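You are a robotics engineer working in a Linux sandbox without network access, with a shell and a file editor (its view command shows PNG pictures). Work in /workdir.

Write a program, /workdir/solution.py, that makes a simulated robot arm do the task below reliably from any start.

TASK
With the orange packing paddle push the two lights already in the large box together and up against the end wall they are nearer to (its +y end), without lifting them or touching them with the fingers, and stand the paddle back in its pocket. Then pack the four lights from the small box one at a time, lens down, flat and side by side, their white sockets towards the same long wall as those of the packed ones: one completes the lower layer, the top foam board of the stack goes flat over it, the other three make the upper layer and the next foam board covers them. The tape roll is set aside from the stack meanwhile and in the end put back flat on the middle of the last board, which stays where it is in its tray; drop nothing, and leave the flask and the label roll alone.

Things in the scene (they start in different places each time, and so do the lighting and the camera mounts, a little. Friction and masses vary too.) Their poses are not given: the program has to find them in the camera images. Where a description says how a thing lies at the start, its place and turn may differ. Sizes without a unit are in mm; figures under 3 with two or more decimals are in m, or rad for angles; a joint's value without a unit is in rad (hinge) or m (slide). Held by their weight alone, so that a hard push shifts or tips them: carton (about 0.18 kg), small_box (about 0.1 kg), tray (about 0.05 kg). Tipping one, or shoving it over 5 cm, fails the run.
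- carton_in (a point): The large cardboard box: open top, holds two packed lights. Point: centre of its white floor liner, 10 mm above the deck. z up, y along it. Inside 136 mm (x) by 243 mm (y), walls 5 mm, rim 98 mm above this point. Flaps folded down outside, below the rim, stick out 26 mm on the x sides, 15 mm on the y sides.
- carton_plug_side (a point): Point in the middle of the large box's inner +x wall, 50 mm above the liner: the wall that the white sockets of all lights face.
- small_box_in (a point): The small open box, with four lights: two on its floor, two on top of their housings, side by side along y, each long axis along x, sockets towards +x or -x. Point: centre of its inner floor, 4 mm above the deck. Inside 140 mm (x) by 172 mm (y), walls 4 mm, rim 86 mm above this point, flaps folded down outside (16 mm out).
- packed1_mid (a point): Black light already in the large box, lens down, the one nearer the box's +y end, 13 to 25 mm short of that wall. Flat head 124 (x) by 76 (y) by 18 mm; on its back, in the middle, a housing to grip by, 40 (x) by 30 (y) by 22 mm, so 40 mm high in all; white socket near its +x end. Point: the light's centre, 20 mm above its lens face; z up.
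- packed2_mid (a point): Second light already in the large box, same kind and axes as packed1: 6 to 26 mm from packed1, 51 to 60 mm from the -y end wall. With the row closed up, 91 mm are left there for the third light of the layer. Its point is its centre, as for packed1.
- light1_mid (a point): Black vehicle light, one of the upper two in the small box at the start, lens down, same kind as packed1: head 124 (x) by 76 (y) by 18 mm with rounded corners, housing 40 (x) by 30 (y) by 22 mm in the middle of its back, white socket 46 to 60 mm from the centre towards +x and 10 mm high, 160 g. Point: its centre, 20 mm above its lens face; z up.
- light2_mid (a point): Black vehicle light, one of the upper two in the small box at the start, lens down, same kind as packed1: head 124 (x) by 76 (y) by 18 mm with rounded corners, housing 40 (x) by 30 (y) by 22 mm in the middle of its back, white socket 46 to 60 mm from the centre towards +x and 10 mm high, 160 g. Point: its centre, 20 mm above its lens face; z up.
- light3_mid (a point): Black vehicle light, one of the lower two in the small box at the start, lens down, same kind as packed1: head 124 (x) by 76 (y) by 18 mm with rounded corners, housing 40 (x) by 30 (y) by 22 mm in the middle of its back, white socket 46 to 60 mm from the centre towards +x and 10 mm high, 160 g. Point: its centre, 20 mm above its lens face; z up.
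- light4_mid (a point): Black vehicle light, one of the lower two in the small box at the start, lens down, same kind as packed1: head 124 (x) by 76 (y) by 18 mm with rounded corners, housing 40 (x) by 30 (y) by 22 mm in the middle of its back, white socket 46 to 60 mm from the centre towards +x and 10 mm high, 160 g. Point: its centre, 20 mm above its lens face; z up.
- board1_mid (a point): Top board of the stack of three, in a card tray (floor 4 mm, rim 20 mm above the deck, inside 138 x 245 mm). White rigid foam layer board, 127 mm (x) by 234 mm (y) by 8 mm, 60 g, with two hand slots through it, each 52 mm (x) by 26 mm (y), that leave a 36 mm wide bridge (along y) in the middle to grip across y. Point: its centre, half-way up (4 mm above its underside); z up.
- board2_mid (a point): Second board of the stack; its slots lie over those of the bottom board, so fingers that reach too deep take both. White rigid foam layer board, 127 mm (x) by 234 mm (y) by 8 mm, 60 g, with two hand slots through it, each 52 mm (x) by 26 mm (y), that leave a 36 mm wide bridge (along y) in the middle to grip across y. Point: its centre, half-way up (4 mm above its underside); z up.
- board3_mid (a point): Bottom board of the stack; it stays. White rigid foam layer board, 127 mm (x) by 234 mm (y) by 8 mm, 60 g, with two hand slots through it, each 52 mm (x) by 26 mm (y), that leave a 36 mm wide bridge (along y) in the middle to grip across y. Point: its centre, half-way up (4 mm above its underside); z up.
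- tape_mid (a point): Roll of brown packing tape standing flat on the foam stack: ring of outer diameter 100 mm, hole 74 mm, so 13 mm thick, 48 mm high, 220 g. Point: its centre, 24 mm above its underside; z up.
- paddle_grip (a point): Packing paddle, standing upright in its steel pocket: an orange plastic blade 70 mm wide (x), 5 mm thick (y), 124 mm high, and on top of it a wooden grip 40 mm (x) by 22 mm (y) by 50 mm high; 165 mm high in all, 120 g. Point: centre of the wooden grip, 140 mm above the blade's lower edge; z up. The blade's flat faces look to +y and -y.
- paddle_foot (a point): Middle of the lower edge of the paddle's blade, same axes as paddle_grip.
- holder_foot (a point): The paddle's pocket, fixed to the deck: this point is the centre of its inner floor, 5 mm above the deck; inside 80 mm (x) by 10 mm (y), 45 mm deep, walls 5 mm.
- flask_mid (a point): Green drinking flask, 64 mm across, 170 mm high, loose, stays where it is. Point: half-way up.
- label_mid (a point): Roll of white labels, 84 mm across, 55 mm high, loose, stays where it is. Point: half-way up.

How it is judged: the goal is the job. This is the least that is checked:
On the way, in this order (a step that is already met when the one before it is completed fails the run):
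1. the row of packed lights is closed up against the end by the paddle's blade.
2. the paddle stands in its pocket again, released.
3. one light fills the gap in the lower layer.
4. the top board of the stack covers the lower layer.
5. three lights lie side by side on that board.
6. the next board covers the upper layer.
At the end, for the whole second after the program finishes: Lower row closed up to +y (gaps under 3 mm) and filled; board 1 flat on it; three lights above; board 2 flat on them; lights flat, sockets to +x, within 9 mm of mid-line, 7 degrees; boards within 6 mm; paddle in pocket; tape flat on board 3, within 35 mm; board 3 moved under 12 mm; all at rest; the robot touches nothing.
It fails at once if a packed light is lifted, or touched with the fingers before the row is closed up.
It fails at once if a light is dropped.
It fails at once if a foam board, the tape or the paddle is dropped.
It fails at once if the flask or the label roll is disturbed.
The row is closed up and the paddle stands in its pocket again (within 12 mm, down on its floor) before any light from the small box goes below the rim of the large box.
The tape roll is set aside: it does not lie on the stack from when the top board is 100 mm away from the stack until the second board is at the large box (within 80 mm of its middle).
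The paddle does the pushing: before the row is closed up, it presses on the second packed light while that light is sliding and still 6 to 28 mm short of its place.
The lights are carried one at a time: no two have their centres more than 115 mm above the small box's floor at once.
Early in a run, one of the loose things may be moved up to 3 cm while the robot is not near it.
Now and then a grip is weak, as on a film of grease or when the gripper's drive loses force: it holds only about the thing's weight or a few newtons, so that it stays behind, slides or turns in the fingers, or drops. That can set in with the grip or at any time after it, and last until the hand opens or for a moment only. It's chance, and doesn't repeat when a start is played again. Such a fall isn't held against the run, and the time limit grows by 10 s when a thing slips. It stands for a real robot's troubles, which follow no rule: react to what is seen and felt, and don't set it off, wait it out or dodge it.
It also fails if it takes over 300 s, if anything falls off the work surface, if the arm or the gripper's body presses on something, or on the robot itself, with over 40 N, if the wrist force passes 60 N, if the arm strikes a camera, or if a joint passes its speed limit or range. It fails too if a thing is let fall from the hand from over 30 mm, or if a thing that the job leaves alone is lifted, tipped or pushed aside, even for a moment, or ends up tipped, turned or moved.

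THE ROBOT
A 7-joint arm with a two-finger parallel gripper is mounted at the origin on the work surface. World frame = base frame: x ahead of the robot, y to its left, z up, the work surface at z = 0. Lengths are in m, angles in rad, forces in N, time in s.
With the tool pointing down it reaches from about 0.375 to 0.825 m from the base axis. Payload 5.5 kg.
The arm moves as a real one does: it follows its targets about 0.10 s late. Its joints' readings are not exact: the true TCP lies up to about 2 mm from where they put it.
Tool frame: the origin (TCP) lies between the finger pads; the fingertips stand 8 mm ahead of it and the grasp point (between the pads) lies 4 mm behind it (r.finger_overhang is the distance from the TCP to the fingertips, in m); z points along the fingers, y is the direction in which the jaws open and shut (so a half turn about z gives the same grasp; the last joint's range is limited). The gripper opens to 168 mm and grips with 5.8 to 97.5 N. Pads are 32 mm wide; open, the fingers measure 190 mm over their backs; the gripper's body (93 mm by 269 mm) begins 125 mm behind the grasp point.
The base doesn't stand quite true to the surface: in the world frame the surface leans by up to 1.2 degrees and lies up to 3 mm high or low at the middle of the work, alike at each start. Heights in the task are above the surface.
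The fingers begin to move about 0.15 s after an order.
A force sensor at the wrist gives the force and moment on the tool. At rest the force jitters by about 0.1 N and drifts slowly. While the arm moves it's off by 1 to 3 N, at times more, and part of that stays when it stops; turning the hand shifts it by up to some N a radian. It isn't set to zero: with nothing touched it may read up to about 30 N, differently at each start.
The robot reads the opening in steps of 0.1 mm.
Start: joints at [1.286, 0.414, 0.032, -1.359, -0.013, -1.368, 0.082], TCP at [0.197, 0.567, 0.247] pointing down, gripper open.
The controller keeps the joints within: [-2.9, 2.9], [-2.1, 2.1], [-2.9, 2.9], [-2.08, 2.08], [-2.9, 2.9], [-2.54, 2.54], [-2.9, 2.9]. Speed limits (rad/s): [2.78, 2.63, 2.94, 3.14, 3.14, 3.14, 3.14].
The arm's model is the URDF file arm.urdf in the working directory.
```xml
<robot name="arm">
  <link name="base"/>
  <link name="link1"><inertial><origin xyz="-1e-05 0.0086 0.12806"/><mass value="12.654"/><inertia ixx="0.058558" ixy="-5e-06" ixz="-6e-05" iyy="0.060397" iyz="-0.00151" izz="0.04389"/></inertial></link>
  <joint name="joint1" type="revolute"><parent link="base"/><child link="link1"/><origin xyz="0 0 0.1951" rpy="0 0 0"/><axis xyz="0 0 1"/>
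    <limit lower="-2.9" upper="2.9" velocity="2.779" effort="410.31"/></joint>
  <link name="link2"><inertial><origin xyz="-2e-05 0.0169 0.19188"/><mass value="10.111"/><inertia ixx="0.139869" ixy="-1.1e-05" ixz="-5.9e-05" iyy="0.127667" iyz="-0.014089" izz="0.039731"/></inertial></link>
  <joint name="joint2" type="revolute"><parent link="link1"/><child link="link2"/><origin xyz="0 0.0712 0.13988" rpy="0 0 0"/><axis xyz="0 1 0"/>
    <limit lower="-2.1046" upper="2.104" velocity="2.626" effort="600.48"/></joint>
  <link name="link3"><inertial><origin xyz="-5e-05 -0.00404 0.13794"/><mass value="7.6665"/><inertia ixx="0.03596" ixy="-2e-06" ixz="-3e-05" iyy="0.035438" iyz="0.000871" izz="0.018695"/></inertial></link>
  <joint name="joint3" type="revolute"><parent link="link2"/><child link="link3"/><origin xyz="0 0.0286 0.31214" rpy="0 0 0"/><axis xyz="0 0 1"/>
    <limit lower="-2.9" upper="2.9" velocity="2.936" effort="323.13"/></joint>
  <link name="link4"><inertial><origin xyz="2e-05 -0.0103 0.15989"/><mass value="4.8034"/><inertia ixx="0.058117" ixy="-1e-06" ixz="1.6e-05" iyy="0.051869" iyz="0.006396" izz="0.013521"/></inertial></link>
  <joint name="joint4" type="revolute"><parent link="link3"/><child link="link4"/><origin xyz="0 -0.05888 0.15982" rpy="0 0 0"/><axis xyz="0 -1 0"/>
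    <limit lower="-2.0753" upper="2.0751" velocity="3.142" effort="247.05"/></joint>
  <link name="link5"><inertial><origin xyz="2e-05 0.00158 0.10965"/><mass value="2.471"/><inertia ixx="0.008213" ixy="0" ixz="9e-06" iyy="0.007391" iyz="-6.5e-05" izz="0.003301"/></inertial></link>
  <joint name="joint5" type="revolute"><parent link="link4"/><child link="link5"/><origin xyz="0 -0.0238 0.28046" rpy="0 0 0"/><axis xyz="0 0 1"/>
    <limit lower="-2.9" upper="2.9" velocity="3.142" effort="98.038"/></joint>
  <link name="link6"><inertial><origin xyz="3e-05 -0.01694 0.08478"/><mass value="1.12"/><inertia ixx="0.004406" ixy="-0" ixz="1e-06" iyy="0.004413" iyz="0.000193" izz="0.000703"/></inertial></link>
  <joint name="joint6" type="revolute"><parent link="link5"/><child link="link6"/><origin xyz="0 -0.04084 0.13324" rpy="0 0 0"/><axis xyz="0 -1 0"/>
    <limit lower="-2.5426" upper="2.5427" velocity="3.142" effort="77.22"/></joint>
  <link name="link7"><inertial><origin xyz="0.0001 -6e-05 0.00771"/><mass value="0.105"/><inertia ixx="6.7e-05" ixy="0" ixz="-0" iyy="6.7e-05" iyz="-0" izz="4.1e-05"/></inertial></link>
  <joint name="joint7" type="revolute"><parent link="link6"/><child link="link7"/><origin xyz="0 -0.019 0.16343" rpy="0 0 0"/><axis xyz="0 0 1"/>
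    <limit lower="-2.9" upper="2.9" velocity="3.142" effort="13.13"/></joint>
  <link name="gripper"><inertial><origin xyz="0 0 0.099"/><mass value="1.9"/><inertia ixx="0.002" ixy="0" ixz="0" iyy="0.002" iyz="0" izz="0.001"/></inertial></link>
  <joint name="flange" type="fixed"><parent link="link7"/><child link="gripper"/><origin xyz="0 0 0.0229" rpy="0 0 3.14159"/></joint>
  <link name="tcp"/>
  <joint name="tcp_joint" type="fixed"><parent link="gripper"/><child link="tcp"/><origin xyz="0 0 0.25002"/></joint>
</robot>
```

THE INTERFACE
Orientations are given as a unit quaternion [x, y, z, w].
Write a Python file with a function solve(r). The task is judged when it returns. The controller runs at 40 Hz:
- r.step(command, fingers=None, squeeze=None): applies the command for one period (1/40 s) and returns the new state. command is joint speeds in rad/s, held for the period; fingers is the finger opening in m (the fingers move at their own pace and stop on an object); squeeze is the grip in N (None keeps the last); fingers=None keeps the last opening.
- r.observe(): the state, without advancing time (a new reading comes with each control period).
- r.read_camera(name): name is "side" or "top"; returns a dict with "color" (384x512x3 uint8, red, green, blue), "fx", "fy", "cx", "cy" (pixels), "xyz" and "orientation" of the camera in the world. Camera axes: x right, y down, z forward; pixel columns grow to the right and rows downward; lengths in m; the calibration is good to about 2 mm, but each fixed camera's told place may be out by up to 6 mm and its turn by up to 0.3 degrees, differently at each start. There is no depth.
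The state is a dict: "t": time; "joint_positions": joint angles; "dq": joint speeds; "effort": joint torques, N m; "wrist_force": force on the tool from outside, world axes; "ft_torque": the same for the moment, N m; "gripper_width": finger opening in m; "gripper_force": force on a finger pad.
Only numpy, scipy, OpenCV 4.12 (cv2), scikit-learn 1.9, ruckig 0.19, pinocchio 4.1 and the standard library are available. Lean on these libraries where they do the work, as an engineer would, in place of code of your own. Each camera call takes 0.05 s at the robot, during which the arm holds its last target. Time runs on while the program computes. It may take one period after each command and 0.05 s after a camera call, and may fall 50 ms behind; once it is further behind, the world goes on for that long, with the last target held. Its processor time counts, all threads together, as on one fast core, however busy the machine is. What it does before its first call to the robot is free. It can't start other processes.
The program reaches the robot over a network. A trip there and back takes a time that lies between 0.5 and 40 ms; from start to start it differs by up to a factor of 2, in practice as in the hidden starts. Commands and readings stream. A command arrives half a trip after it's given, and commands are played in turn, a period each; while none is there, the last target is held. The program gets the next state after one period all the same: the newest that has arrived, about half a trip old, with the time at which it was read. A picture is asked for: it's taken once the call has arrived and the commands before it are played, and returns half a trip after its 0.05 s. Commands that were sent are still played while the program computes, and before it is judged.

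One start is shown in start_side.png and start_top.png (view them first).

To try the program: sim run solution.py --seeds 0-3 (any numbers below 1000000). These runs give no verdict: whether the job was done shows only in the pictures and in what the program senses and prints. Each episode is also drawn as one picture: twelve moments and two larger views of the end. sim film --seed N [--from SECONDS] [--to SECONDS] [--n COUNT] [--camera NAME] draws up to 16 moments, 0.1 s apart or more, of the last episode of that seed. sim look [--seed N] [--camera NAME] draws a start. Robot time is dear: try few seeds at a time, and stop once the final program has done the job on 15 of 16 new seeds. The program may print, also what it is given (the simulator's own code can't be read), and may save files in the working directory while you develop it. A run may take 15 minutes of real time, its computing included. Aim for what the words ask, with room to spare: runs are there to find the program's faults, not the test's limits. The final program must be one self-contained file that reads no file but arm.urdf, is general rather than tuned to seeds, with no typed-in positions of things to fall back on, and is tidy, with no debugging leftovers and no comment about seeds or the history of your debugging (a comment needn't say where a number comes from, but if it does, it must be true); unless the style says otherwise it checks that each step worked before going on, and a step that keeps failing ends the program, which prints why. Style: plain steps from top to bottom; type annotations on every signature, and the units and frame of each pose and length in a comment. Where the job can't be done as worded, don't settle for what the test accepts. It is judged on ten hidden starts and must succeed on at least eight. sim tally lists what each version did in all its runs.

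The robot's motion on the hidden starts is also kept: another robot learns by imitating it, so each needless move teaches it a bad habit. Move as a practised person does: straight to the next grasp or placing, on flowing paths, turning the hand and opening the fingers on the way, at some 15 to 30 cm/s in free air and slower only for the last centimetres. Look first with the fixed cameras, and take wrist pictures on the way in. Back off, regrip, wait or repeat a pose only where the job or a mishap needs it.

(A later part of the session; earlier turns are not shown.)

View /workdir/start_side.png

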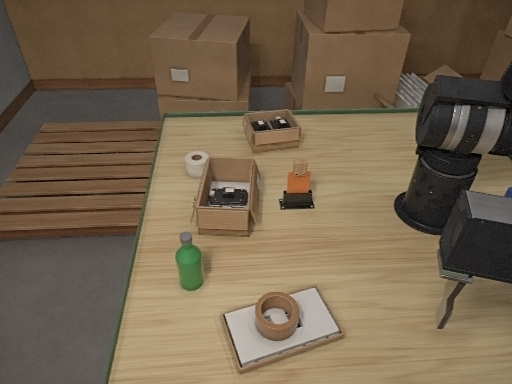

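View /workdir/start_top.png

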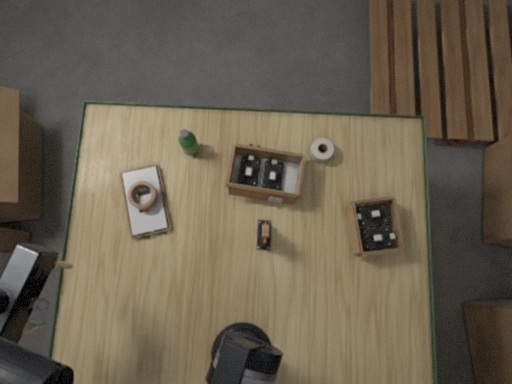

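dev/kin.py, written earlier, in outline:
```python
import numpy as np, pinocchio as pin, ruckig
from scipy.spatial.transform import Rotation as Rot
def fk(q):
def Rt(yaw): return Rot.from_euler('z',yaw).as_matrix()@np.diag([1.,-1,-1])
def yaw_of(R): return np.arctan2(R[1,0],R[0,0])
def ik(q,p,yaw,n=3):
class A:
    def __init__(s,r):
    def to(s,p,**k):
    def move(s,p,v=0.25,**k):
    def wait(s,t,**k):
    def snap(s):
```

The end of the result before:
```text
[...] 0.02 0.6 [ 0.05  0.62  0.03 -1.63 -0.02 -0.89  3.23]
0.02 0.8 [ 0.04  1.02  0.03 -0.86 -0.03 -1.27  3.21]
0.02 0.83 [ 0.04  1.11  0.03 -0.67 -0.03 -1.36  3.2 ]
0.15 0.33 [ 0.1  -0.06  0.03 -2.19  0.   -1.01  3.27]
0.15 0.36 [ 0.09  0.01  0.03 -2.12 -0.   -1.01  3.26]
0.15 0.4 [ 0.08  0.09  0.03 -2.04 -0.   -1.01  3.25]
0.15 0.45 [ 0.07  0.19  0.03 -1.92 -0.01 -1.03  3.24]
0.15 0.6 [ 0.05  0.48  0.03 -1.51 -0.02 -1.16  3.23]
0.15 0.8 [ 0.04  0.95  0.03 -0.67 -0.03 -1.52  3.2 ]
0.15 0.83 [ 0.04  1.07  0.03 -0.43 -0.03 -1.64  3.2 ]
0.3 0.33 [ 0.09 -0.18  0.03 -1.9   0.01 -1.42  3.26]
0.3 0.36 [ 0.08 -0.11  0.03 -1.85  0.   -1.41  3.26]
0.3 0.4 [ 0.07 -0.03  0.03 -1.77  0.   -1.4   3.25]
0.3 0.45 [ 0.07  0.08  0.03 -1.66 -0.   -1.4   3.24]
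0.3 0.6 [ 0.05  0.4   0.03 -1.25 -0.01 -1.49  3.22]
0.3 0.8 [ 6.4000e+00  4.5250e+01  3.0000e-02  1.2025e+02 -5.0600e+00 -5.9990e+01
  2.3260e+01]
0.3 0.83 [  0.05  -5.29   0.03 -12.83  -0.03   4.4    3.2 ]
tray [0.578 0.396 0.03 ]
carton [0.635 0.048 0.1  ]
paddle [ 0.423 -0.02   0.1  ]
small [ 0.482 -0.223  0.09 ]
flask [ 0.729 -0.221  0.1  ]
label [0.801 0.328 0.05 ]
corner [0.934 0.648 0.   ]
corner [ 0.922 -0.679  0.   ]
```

```bash
cd /workdir; cat > dev/probe1.py <<'E'
import sys; sys.path.insert(0,'/workdir/dev')
from kin import *
import pickle
def solve(r):
    a=A(r); a.snap(); print(r.finger_overhang)
    a.move([0.35,0.5,0.04,1.2],fingers=0.0,squeeze=20); a.touch(); 
    a.move([0.35,0.5,0.25,1.2],fingers=0.06)
    for p in ([0.578,0.396,0.12,1.57],[0.423,-0.02,0.24,0],[0.635,0.048,0.22,0],[0.635,0.048,0.13,0],[0.635,0.048,0.22,0],[0.482,-0.223,0.2,-1.57]):
        if p[0]==0.423: a.move([0.578,0.396,0.24,1.57])
        a.move(p); a.wait(.3); a.snap()
    for p in ([0.62,-0.48,0],[0.25,-0.45,0],[0.8,0.1,0],[0.45,0.17,0]):
        a.move([p[0],p[1],0.2,0],fingers=0) ; a.move([p[0],p[1],0.028,0]); a.touch(); a.snap(); a.move([p[0],p[1],0.2,0])
    pickle.dump((a.log,a.pics),open('/workdir/dev/probe1.pk','wb'))
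E
sim run dev/probe1.py --seeds 0
```

```text
seed 0: stopped at 28.90 s: the force at the wrist passed 60 N (28.9 s)
  peaks (forces smoothed over 0.04 s; joint_speed as a share of its limit): {'wrist_N': 61.78, 'joint_speed': 0.49}
  printed:
    0.008
    touch [0.35039 0.50036 0.01017] [0.35   0.5    0.0085 1.2   ] 52.25
    touch [ 0.62045 -0.48015  0.00909] [ 0.62  -0.48   0.007  0.   ] 31.52
seed 0 drawn, picture: /workdir/pics/film_27_0.png
1 run
```

```bash
cd /workdir; python - <<'E'
s=open('dev/kin.py').read()
i=s.index("    def touch")
s=s[:i]+'''    def touch(s,v=0.006,th=3):
        s.wait(.3); f0=s.s['wrist_force'][2]
        while s.s['wrist_force'][2]-f0<th and s.p[2]>-0.015: s.to(s.p-[0,0,v*DT,0])
        print('touch',fk(s.s['joint_positions']).translation.round(5),s.p.round(4),round(s.s['wrist_force'][2]-f0,2))
        s.to(s.p+[0,0,.001,0]); s.to(s.p+[0,0,.001,0])
'''
open('dev/kin.py','w').write(s)
E
cat > dev/probe1.py <<'E'
import sys; sys.path.insert(0,'/workdir/dev')
from kin import *
import pickle
def solve(r):
  a=A(r); a.snap()
  try:
    a.move([0.35,0.5,0.018,1.2],fingers=0.0,squeeze=20); a.touch(); 
    a.move([0.35,0.5,0.25,1.2],fingers=0.06)
    for p in ([0.578,0.396,0.12,1.57],[0.423,-0.02,0.24,0],[0.635,0.048,0.22,0],[0.635,0.048,0.13,0],[0.635,0.048,0.22,0],[0.482,-0.223,0.2,-1.57]):
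        if p[0]==0.423: a.move([0.578,0.396,0.24,1.57])
        a.move(p); a.wait(.3); a.snap()
    for p in ([0.62,-0.48,0],[0.25,-0.45,0],[0.8,0.1,0],[0.45,0.17,0]):
        a.move([p[0],p[1],0.2,0],fingers=0) ; a.move([p[0],p[1],0.022,0]); a.touch(); a.snap(); a.move([p[0],p[1],0.2,0])
  finally:
    pickle.dump((a.log,a.pics),open('/workdir/dev/probe1.pk','wb'))
E
sim run dev/probe1.py --seeds 0; cd dev; python -c "
import pickle,cv2,numpy as np
log,pics=pickle.load(open('probe1.pk','rb'))
P=[pics[i] for i in (1,2,3,6)]
cv2.imwrite('a.png',np.vstack([np.hstack([p[c]['color'][:,:,::-1] for p in P]) for c in ('top','side')]))
"
```

View /workdir/dev/a.png

```text
seed 0: ran (48.48 s)
  peaks (forces smoothed over 0.04 s; joint_speed as a share of its limit): {'wrist_N': 25.95, 'joint_speed': 0.49}
  printed:
    touch [0.35034 0.50037 0.01032] [0.35   0.5    0.0093 1.2   ] 7.01
    touch [ 0.62022 -0.4804   0.00921] [ 0.62  -0.48   0.008  0.   ] 3.8
    touch [ 0.24993 -0.45062  0.01255] [ 0.25   -0.45    0.0115  0.    ] 16.68
    touch [0.80044 0.10012 0.0068 ] [0.8    0.1    0.0056 0.    ] 4.54
    touch [0.45051 0.17017 0.00994] [0.45   0.17   0.0089 0.    ] 15.92
seed 0 drawn, picture: /workdir/pics/film_28_0.png
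1 run
```

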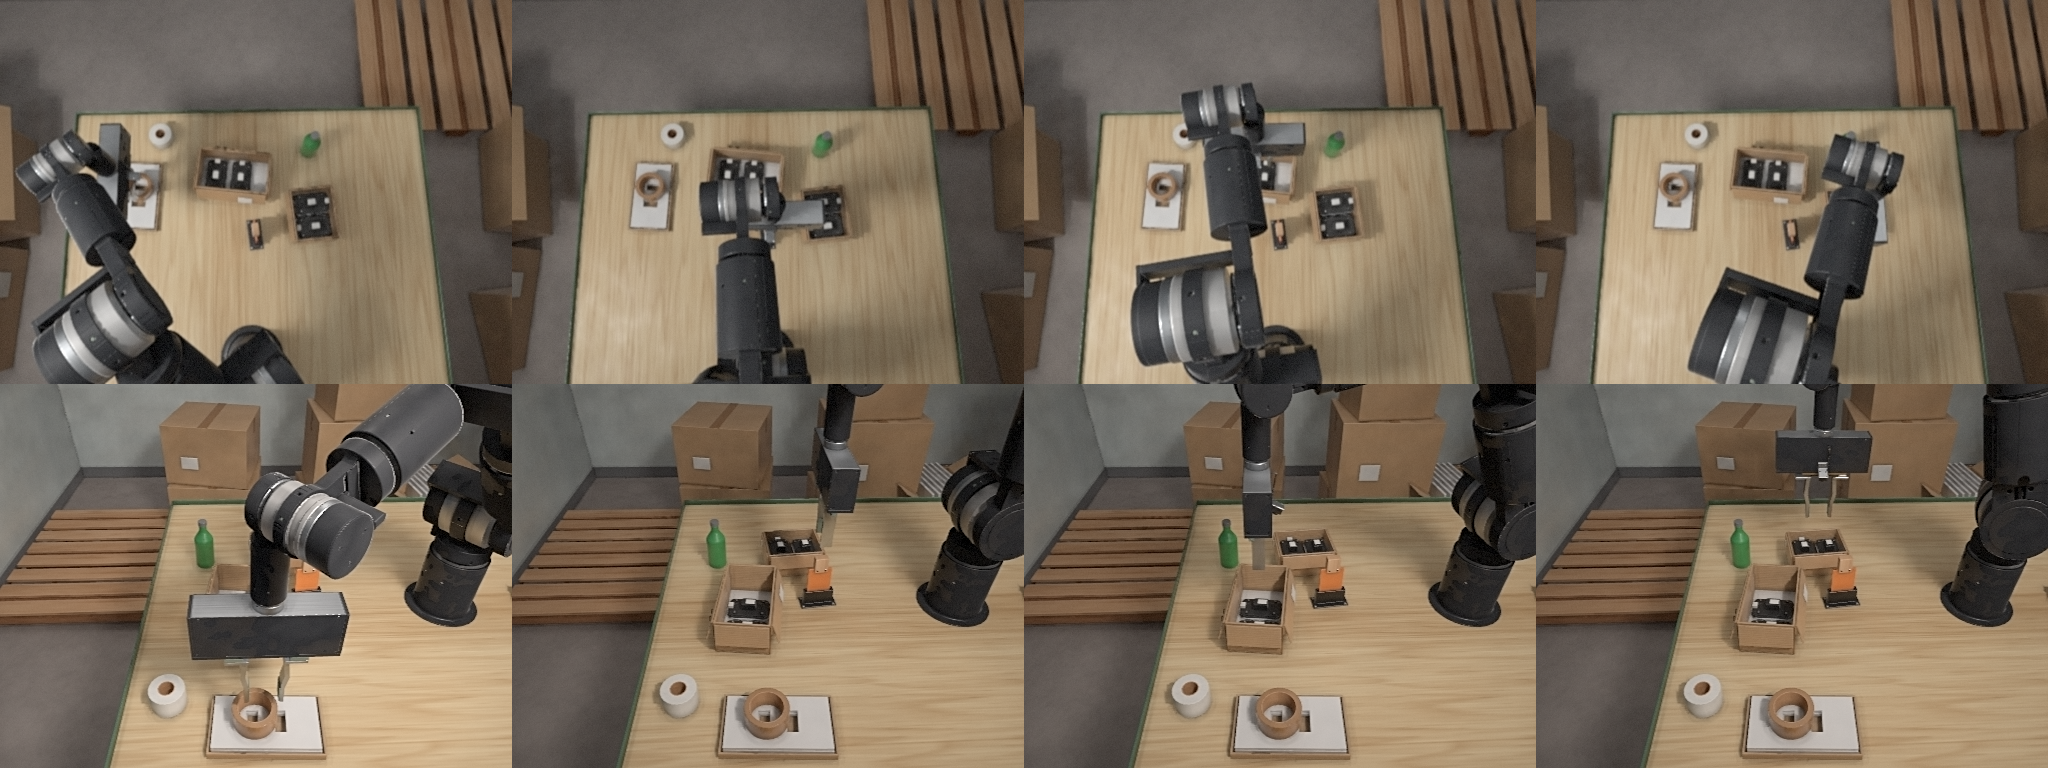

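```bash
cd /workdir/dev; cat > viz.py <<'E'
import cv2,numpy as np
from scipy.spatial.transform import Rotation as Rot
def proj(c,P):
    X=(np.atleast_2d(P)-c['xyz'])@Rot.from_quat(c['orientation']).as_matrix()
    return np.c_[c['fx']*X[:,0]/X[:,2]+c['cx'],c['fy']*X[:,1]/X[:,2]+c['cy']]
def crop(c,P,half=64,k=4,gamma=1):
    u,v=proj(c,P)[0]; u0,v0=int(u)-half,int(v)-half
    im=cv2.copyMakeBorder(c['color'][:,:,::-1],300,300,300,300,0)[v0+300:v0+300+2*half,u0+300:u0+300+2*half]
    im=(255*(im/255.)**gamma).astype('u1')
    return cv2.resize(im,None,fx=k,fy=k,interpolation=cv2.INTER_CUBIC),(lambda Q:(proj(c,Q)-[u0,v0]+.5)*k-.5)
def plot(series,t,fn,W=1800,H=200):
    out=[]
    for name,Y in series:
        Y=np.asarray(Y,float).reshape(len(t),-1); im=np.full((H,W,3),255,'u1'); lo,hi=np.nanmin(Y),np.nanmax(Y)+1e-9
        X=(np.asarray(t)-t[0])/(t[-1]-t[0])*(W-1)
        st=max(1,int((t[-1]-t[0])/25))
        for s in range(int(t[0])+1,int(t[-1])+1):
            if s%st: continue
            x=int((s-t[0])/(t[-1]-t[0])*(W-1)); cv2.line(im,(x,0),(x,H),(225,225,225)); cv2.putText(im,str(s),(x,H-3),0,.35,(0,0,0))
        if lo<0<hi: y=int((hi)/(hi-lo)*(H-20)+10); cv2.line(im,(0,y),(W,y),(200,200,200))
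        for j in range(Y.shape[1]):
            cv2.polylines(im,[np.c_[X,(hi-Y[:,j])/(hi-lo)*(H-20)+10].astype('i4')],False,[(0,0,220),(0,160,0),(220,0,0),(0,0,0)][j%4])
        cv2.putText(im,f'{name} [{lo:.4g},{hi:.4g}]',(5,14),0,.5,(0,0,0)); cv2.line(im,(0,H-1),(W,H-1),0); out.append(im)
    cv2.imwrite(fn,np.vstack(out))
E
python -c "
import pickle
from viz import *
from kin import *
log,pics=pickle.load(open('probe1.pk','rb'))
rows=[]
for c in ('top','side'):
  row=[]
  for i in (0,1,2,3):
    p=pics[i]; T=fk(p['s']['joint_positions'])
    im,f=crop(p[c],T.act(np.array([0,0,-.15])),half=90 if i<2 and c=='side' else 60,k=8/3 if i<2 and c=='side' else 4,gamma=.7)
    for x in (-.0465,.0465):
      for y in (-.1345,.1345):
        for z in (-.129,-.2): cv2.circle(im,tuple(f(T.act(np.array([x,y,z])))[0].astype(int).tolist()),2,(0,0,255),-1)
    cv2.circle(im,tuple(f(T.translation)[0].astype(int).tolist()),2,(0,0,255),-1)
    row.append(im)
  rows.append(np.hstack(row))
cv2.imwrite('a.png',np.vstack(rows))
t=np.array([l[2]['t'] for l in log]); P=np.array([l[0] for l in log]); Q=np.array([fk(l[2]['joint_positions']).translation for l in log])
Fo=np.array([l[2]['wrist_force'] for l in log]); To=np.array([l[2]['ft_torque'] for l in log])
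plot([('p',P[:,:3]),('err',np.clip(Q-P[:,:3],-.002,.002)),('err4',Q[:]-np.roll(P[:,:3],4,0)*(t>.5)[:,None]-Q*(t<=.5)[:,None]),('F',np.clip(Fo-Fo[0],-6,6)),('T',np.clip(To-To[0],-1,1)),('w',[l[2]['gripper_width'] for l in log]),('gf',[l[2]['gripper_force'] for l in log])],t,'b.png')
print(np.unique(np.diff(t).round(3),return_counts=True))
X=np.array([[0.35034,0.50037,0.01032],[ 0.62022,-0.4804,0.00921],[ 0.24993,-0.45062,0.01255],[0.80044,0.10012,0.0068 ],[0.45051,0.17017,0.00994]])
A_=np.c_[X[:,:2],np.ones(5)]; c=np.linalg.lstsq(A_,X[:,2]-.008)[0]; print(c,A_@c-X[:,2]+.008)
"
```

View /workdir/dev/a.png

View /workdir/dev/b.png

```text
(array([0.025, 0.125, 0.133]), array([1831,    7,    3]))
[-0.00908976 -0.00135186  0.0062136 ] [ 3.26646060e-05  1.53859877e-05  9.74212366e-07  2.44696122e-06
 -5.14717673e-05]
```

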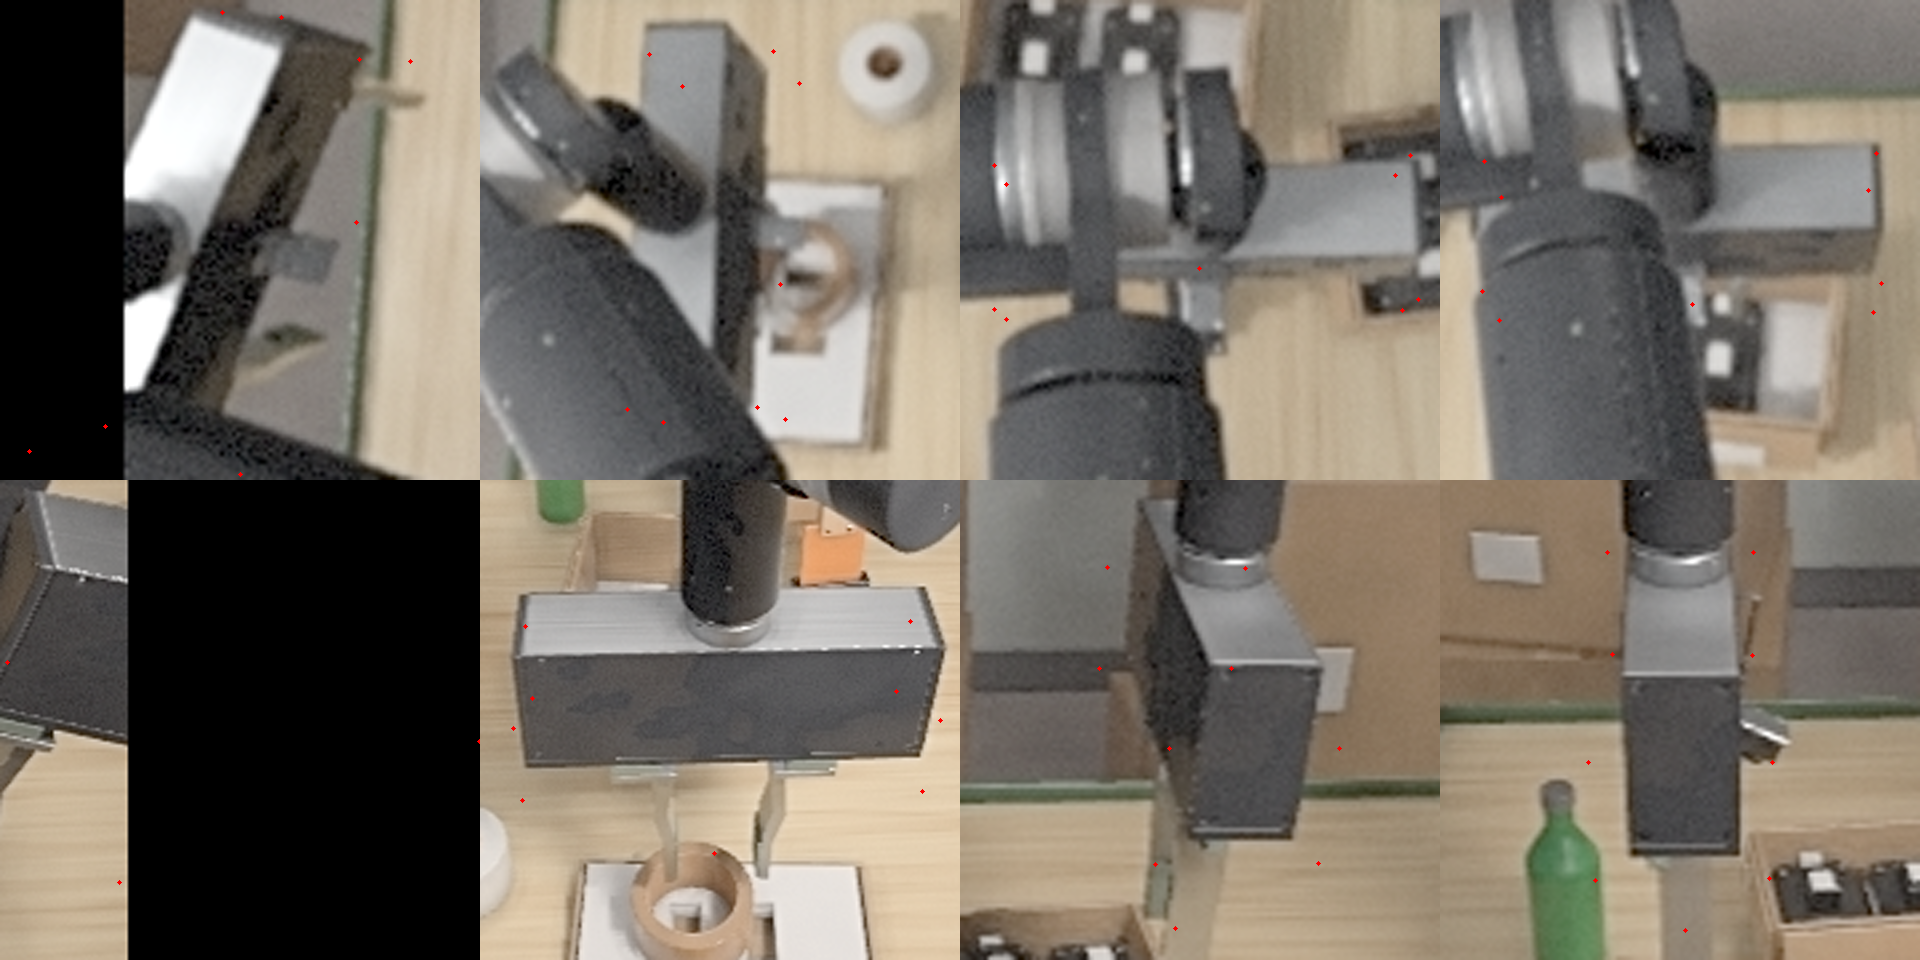

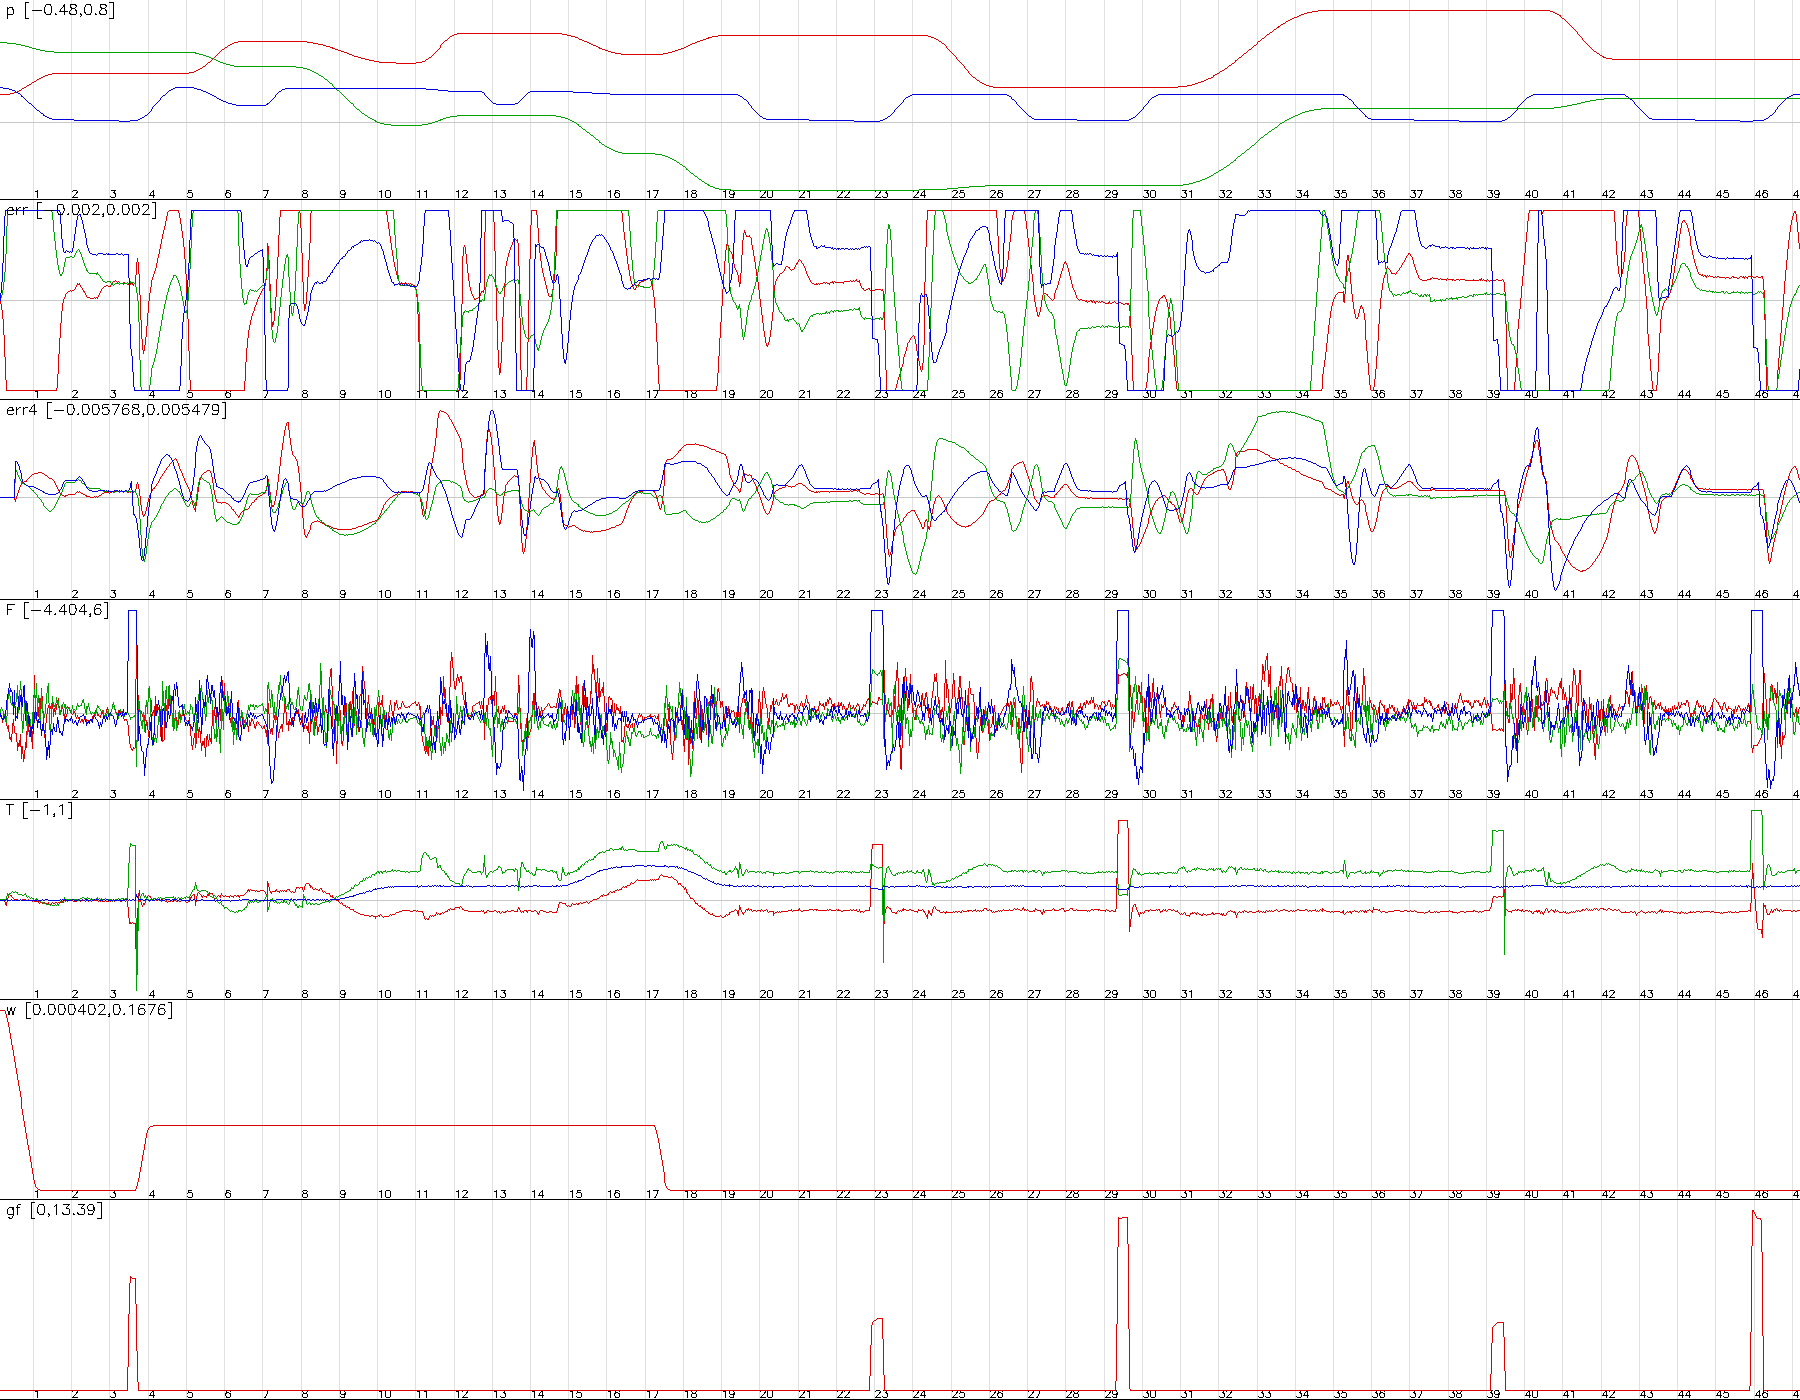

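```bash
cd /workdir/dev; python -c "
import pickle
from viz import *
D=[pickle.load(open(f'cap/s{i}.pk','rb')) for i in range(24)]
def av(i,c): return np.mean([f['color'] for f in D[i][c]],0)[:,:,::-1]
def z(i,c,u,v,h=60,k=5): 
    im=cv2.copyMakeBorder(av(i,c),100,100,100,100,0)[v-h+100:v+h+100,u-h+100:u+h+100]; return cv2.resize((255*(im/255)**.75).astype('u1'),(600,600),interpolation=cv2.INTER_CUBIC)
cv2.imwrite('a.png',np.vstack([np.hstack([z(7,'side',297,330),z(13,'side',245,250),z(7,'side',318,245,40)]),np.hstack([z(1,'side',265,340,70),z(8,'side',237,220),z(15,'side',330,340)])]))
cv2.imwrite('b.png',np.vstack([np.hstack([z(7,'top',145,212,40),z(13,'top',214,180,50),z(7,'top',206,242,25)]),np.hstack([z(1,'top',141,195,45),z(2,'side',270,140,35),z(8,'side',290,150,45)])]))
"
```

View /workdir/dev/a.png

View /workdir/dev/b.png

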